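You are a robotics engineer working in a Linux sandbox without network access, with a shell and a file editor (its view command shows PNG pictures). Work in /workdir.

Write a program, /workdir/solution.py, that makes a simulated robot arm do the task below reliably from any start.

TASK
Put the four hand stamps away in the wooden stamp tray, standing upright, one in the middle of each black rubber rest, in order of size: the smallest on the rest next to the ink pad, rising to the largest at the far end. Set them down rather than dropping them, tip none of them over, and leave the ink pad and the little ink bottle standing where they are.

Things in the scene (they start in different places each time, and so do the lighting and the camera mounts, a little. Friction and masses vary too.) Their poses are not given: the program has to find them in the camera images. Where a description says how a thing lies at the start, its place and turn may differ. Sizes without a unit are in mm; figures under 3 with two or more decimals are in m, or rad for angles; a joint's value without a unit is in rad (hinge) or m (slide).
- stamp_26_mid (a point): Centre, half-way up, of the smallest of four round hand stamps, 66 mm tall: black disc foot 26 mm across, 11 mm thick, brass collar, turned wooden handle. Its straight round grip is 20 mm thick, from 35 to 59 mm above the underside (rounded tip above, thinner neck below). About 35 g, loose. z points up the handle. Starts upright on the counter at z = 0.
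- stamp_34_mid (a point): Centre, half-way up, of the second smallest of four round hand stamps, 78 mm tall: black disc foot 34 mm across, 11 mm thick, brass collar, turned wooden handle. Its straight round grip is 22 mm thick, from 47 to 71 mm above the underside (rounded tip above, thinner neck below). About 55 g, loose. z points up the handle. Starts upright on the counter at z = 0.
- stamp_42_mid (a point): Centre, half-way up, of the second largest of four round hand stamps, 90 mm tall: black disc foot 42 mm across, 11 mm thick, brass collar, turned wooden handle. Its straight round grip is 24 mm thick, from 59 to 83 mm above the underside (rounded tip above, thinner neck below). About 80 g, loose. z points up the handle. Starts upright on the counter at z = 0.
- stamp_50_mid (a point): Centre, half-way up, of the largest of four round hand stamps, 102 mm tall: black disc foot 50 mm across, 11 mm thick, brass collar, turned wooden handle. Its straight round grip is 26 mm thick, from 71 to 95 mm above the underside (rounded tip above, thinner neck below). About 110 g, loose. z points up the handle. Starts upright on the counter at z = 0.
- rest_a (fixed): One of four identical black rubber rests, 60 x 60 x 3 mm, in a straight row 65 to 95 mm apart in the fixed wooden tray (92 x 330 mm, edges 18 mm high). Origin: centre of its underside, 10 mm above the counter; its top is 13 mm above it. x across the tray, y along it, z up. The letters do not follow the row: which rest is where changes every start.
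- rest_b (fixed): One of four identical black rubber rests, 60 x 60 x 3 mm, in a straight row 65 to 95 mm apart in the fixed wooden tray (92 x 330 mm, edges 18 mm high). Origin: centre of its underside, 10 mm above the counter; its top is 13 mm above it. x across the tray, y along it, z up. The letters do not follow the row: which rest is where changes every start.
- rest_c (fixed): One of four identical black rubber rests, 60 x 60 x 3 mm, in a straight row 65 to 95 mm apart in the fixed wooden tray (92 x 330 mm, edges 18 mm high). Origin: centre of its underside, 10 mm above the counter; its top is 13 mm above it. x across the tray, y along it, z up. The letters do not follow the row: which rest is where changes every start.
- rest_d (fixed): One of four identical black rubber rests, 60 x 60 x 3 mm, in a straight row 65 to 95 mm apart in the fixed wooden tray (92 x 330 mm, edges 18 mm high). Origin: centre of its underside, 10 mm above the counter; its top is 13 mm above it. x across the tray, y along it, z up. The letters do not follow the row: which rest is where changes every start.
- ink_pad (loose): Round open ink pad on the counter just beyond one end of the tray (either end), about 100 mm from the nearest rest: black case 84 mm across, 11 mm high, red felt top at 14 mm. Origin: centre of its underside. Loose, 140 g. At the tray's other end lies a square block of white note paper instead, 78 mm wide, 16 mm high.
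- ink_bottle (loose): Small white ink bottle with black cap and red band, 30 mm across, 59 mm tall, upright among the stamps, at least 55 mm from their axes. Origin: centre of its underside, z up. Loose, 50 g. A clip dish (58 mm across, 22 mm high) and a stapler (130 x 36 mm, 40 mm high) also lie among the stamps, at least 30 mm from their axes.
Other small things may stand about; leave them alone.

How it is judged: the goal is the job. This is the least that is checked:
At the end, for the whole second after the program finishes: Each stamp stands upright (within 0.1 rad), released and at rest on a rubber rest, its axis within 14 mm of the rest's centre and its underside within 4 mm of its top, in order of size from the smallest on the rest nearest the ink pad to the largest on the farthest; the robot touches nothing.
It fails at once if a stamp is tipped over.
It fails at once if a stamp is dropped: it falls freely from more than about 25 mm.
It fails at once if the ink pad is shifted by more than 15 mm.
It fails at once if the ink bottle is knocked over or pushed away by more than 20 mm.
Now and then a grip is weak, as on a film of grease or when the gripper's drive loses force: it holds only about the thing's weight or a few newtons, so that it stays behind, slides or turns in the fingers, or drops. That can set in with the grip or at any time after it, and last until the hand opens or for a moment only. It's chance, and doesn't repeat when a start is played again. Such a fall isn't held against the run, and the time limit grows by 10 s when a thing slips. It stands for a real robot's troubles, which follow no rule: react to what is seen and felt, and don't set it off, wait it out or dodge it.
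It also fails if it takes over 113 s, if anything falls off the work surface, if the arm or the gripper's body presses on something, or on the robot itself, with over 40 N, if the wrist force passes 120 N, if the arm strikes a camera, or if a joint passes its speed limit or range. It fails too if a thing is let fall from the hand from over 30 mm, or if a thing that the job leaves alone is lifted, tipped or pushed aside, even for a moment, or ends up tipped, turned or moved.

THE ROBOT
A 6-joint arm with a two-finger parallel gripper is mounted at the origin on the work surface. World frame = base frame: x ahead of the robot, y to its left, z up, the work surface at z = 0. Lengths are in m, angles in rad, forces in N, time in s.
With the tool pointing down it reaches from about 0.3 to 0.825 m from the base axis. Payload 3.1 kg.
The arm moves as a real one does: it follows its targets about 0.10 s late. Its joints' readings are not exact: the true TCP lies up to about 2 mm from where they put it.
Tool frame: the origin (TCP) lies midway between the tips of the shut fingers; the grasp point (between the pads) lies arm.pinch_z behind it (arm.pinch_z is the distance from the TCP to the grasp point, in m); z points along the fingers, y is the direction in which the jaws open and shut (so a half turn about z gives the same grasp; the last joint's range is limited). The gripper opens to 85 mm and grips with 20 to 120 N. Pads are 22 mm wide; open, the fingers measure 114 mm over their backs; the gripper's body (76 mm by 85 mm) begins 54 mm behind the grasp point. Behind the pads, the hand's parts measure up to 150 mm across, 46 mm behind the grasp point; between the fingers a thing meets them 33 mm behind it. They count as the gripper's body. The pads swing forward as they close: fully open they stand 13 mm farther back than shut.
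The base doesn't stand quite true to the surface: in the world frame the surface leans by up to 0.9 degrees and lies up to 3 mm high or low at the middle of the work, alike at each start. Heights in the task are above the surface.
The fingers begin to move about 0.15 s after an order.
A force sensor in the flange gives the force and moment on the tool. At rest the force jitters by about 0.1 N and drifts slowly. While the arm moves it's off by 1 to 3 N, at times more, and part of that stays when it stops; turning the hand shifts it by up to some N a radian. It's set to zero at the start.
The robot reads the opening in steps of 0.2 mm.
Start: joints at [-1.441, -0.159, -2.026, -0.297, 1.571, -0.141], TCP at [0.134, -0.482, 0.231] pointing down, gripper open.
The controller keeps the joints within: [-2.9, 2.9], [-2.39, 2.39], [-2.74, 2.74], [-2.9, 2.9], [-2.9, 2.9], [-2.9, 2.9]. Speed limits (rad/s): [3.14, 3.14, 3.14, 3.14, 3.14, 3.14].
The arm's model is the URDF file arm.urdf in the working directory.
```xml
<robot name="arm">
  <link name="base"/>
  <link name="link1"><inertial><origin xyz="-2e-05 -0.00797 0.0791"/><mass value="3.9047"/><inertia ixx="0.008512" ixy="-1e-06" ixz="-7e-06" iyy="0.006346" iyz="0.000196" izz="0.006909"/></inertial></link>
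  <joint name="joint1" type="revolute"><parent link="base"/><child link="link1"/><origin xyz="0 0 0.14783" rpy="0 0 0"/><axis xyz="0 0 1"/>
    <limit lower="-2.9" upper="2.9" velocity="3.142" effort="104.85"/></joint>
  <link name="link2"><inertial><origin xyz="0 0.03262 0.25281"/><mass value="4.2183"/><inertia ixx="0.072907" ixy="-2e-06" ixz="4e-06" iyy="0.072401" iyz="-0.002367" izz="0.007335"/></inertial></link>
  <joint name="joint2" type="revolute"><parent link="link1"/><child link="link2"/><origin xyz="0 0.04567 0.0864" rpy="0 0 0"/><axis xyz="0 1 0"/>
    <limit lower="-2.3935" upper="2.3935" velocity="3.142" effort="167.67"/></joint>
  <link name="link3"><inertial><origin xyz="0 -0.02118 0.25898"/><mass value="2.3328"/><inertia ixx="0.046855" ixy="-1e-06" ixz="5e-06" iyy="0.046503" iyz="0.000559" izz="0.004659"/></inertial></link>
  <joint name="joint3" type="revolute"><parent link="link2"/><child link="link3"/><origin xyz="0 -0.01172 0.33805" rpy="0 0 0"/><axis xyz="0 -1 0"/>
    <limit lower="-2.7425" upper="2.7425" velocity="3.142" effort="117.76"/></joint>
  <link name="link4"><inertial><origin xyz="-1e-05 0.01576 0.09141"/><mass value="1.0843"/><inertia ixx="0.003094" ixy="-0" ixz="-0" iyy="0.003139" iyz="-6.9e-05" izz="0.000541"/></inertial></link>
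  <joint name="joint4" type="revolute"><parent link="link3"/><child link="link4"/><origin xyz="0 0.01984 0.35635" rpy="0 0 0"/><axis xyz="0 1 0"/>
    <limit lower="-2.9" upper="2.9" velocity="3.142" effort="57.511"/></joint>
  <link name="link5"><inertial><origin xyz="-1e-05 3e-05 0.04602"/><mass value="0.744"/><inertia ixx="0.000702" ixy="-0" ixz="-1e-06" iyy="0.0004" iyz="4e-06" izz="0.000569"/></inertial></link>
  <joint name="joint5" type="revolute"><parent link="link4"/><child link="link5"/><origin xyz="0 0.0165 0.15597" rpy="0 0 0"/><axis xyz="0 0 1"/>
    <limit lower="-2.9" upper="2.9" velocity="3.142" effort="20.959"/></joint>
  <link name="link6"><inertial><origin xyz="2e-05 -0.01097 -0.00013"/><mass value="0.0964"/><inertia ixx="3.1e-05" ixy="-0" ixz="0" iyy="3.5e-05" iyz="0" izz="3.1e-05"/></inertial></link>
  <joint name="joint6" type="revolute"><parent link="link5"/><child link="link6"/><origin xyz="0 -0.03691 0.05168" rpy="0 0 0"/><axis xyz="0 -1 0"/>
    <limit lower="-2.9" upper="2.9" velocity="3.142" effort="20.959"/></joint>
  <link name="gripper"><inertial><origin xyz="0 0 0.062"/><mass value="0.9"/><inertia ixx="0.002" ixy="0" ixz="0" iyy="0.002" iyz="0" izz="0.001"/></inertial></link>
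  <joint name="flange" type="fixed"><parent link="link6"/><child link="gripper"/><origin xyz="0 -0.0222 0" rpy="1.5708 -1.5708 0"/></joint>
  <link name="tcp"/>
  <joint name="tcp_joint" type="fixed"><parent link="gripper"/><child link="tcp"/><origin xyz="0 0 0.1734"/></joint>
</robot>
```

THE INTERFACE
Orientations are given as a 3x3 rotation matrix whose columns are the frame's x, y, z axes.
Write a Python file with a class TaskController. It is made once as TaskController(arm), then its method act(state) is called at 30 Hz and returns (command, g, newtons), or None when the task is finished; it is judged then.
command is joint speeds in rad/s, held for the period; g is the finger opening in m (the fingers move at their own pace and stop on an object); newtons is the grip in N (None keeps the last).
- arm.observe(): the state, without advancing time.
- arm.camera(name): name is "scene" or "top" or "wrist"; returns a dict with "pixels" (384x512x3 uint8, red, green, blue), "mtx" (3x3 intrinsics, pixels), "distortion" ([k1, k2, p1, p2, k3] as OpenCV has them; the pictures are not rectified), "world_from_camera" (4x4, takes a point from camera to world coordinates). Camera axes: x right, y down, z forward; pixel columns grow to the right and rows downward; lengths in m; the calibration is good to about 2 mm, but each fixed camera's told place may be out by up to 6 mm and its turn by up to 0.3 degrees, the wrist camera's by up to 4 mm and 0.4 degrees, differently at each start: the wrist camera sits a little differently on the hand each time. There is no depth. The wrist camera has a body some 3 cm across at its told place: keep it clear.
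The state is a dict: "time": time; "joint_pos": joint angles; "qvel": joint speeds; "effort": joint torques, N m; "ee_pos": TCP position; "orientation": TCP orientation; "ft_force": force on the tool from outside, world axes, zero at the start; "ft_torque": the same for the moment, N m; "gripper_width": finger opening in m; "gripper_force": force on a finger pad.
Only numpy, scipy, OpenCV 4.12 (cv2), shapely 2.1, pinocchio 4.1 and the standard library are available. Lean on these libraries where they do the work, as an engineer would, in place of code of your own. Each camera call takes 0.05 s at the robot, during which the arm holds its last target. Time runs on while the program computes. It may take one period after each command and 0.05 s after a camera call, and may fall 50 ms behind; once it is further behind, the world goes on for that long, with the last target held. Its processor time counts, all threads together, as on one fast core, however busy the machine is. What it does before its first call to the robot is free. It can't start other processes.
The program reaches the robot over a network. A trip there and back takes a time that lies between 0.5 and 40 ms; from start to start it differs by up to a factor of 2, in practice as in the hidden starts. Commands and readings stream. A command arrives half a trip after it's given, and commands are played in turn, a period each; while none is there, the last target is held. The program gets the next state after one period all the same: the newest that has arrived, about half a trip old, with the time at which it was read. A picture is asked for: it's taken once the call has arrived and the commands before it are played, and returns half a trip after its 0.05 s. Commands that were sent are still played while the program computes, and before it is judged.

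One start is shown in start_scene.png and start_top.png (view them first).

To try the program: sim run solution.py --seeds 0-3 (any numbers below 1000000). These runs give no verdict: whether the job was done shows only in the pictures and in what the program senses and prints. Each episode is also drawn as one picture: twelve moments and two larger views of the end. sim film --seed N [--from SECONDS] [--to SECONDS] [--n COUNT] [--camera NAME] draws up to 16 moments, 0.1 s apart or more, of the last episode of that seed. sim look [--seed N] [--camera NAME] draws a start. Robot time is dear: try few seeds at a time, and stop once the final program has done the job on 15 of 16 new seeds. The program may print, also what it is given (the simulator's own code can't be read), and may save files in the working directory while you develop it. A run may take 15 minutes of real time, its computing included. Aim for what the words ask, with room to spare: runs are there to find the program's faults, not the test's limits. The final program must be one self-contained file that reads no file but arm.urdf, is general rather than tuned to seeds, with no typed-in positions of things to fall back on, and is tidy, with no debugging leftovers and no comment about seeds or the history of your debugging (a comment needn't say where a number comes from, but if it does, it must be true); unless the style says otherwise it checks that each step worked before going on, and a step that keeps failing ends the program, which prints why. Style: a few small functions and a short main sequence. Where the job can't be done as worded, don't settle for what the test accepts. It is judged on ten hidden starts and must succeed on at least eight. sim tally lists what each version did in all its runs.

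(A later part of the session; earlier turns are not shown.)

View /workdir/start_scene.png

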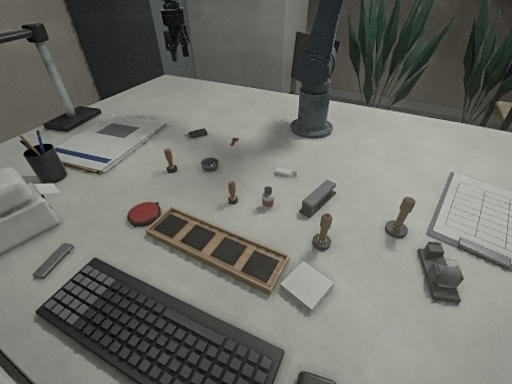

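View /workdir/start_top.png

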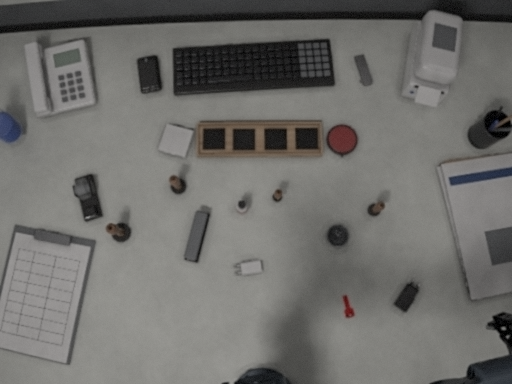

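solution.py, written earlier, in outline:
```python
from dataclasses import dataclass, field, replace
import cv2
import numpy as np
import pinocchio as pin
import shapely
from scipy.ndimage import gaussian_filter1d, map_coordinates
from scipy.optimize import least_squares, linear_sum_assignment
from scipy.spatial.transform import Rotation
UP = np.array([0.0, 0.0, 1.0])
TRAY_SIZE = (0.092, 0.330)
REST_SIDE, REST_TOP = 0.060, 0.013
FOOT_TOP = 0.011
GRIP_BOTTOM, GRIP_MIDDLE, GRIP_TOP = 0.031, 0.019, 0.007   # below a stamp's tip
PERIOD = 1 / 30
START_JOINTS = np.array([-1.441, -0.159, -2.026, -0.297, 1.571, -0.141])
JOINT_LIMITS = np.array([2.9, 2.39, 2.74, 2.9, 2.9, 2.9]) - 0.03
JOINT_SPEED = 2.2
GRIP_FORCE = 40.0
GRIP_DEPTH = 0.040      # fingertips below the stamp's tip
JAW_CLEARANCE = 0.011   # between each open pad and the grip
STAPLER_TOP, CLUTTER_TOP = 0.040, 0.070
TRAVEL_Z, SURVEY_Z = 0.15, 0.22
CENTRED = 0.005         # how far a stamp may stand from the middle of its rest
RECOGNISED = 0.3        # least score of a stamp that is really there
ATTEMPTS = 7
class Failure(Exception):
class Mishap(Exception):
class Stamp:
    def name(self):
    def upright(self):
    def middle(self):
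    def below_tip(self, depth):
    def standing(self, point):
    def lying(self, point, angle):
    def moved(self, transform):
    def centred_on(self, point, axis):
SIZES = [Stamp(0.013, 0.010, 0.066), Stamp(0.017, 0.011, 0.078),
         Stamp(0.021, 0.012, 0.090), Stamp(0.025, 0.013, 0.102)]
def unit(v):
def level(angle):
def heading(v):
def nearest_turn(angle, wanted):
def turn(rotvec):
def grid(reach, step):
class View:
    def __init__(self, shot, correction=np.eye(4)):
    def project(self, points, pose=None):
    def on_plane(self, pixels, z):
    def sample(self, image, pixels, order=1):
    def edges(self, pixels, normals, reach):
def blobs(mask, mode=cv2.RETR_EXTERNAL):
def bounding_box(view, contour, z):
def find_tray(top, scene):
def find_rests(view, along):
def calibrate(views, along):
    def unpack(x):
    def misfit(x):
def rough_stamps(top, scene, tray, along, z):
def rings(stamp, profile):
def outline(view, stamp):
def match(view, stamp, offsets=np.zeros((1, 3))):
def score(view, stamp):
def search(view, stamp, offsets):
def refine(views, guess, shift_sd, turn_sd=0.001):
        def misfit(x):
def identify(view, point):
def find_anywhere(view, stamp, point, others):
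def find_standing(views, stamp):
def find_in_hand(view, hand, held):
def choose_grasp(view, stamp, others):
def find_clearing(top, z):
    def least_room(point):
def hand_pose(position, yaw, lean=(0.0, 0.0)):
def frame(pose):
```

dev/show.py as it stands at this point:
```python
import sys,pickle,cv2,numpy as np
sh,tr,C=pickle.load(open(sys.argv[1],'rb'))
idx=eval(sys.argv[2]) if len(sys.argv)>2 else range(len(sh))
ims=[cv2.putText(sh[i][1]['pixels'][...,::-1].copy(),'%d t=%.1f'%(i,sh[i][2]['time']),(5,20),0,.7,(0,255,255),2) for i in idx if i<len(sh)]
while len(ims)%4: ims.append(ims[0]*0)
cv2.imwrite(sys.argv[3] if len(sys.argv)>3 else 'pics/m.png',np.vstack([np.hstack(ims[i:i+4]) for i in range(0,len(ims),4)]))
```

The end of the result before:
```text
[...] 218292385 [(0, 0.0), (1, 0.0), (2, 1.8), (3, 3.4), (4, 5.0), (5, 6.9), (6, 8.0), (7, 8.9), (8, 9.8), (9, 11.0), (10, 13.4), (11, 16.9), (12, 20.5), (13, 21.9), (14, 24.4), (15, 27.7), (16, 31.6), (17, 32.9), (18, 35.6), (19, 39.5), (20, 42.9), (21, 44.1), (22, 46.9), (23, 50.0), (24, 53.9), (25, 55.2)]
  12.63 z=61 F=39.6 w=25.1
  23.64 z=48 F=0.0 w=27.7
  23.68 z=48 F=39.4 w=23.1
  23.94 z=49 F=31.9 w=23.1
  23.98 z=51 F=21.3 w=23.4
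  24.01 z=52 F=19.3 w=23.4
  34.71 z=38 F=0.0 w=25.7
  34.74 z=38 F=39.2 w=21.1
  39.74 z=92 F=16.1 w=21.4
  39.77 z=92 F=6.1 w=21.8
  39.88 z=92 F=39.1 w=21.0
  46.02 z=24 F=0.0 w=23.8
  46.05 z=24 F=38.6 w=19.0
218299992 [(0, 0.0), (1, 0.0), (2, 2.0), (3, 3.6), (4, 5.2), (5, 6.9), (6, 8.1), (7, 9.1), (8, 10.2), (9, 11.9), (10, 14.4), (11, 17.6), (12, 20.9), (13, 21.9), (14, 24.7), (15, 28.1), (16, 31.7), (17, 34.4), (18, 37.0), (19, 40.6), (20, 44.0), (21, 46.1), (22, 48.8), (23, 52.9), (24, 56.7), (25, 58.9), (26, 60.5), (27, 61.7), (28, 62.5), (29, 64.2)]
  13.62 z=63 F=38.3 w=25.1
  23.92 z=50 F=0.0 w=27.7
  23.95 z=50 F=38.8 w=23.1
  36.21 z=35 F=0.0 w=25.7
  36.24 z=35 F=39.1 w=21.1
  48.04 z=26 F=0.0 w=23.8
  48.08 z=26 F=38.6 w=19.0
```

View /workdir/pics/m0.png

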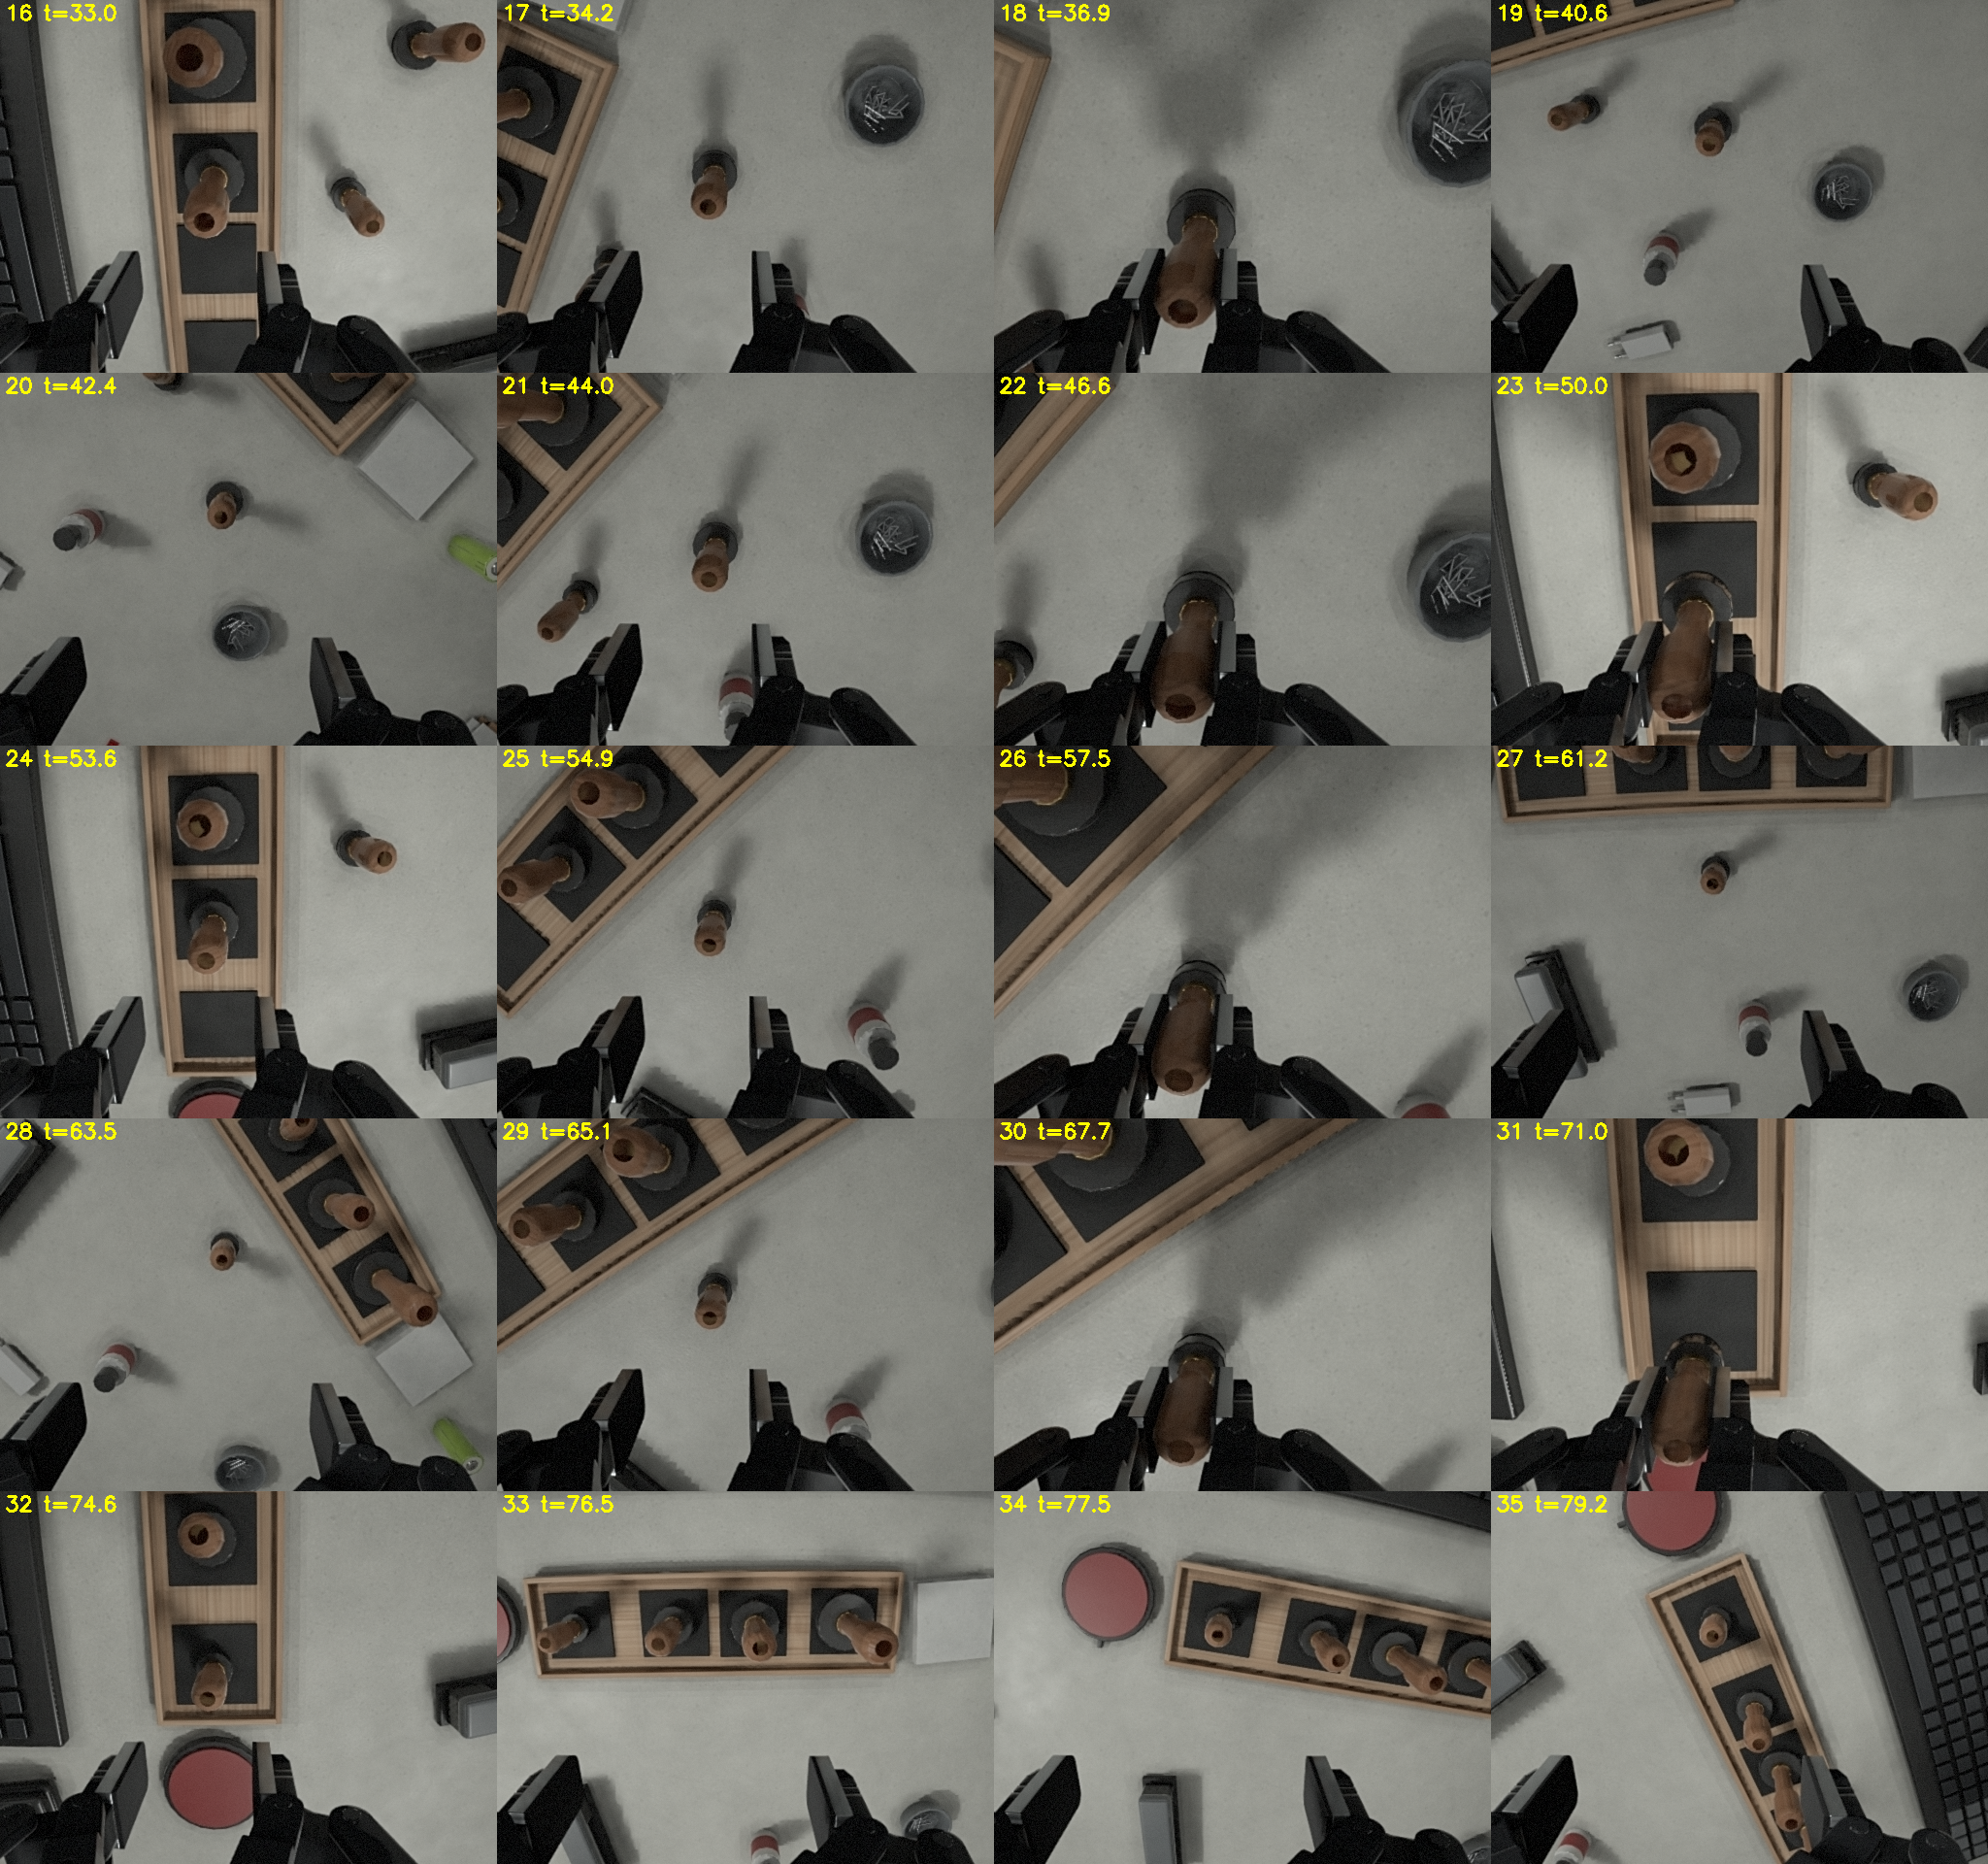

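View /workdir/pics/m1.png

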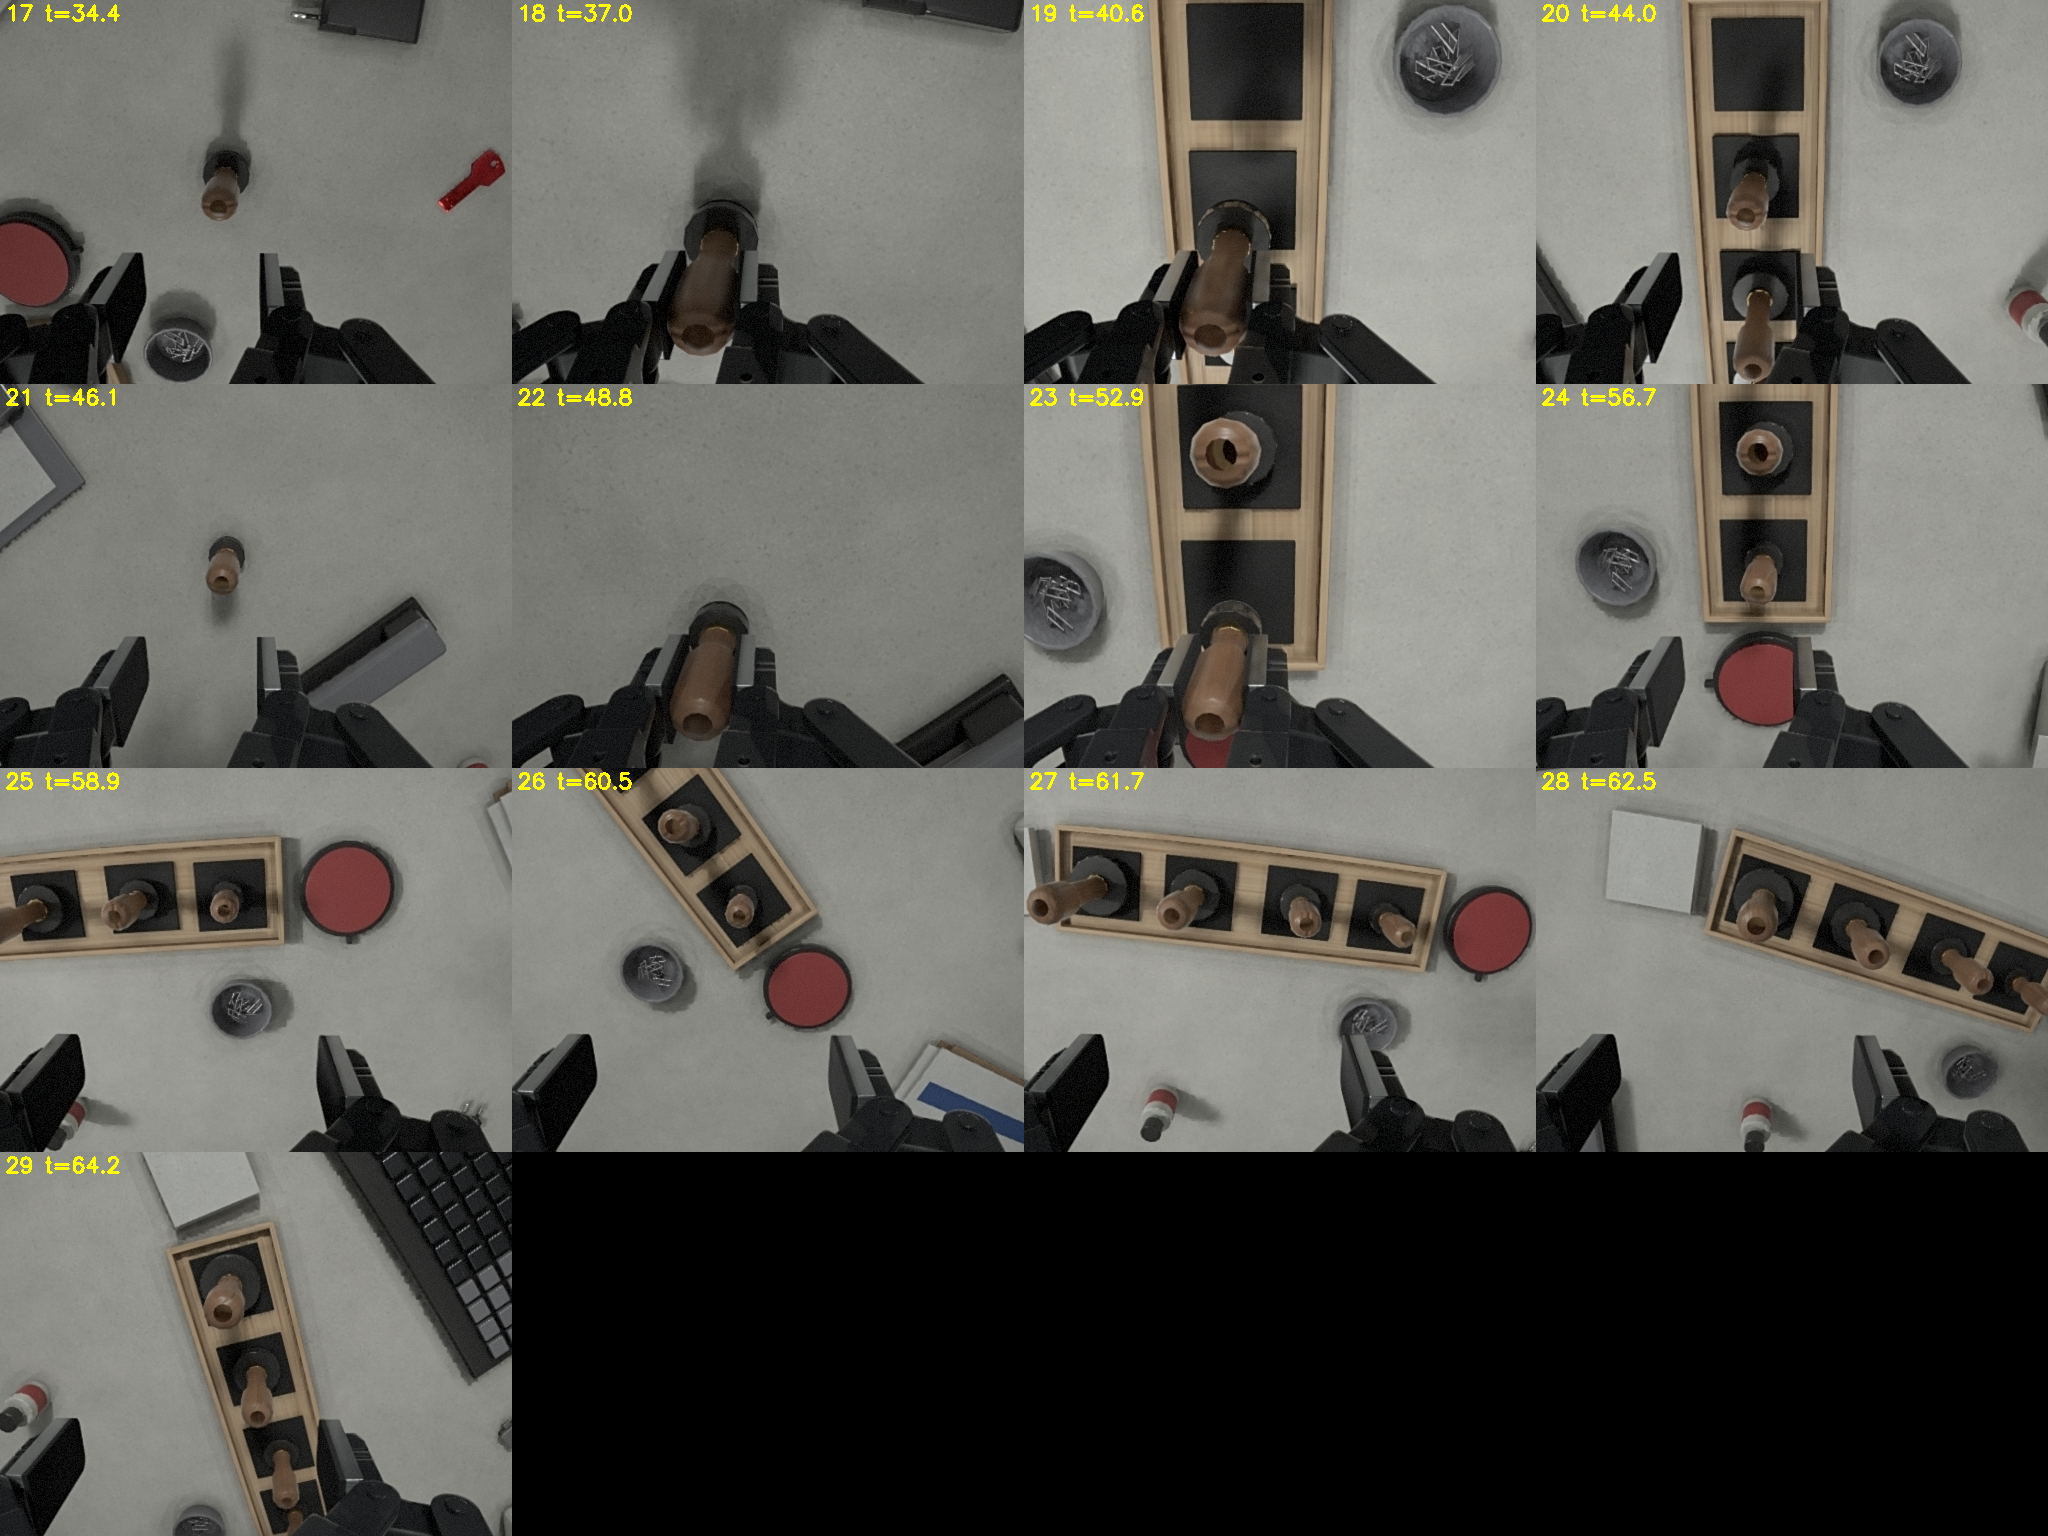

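```bash
cd /workdir; cat > dev/t2.py <<'E'
import sys,pickle,glob;sys.path.insert(0,'.')
from solution import *
np.set_printoptions(precision=1,suppress=True,linewidth=200)
ims=[]
for f,idx in (('218327059',(10,18,26,30,31)),('218299992',(18,19,22,23,11))):
    sh,tr,C=pickle.load(open(f'data/r_{f}.pkl','rb'))
    for i in idx:
        n,shot,st=sh[i];v=View(shot,C);hand=pin.SE3(st['orientation'],st['ee_pos'])
        s=min(SIZES,key=lambda s:abs(2*s.grip-st['gripper_width']-.0008))
        held=replace(s,base=np.array([0,0,s.height-.04]),axis=-UP)
        im=cv2.resize(cv2.undistort(shot['pixels'],shot['mtx'],np.array(shot['distortion']))[160:384,145:275,::-1],None,fx=3,fy=3)
        im=cv2.convertScaleAbs(im,alpha=1.6)
        P,N,W=outline(v,held.moved(hand))
        for q,n in zip(v.project(P),N):
            q=(q-[145,160]+.5)*3-.5;cv2.line(im,tuple(q.round().astype(int)),tuple((q+4*n).round().astype(int)),(0,255,0))
        ims.append(im)
cv2.imwrite('pics/m.png',np.vstack([np.hstack(ims[i:i+5]) for i in (0,5)]))
E
python dev/t2.py
```

View /workdir/pics/m.png

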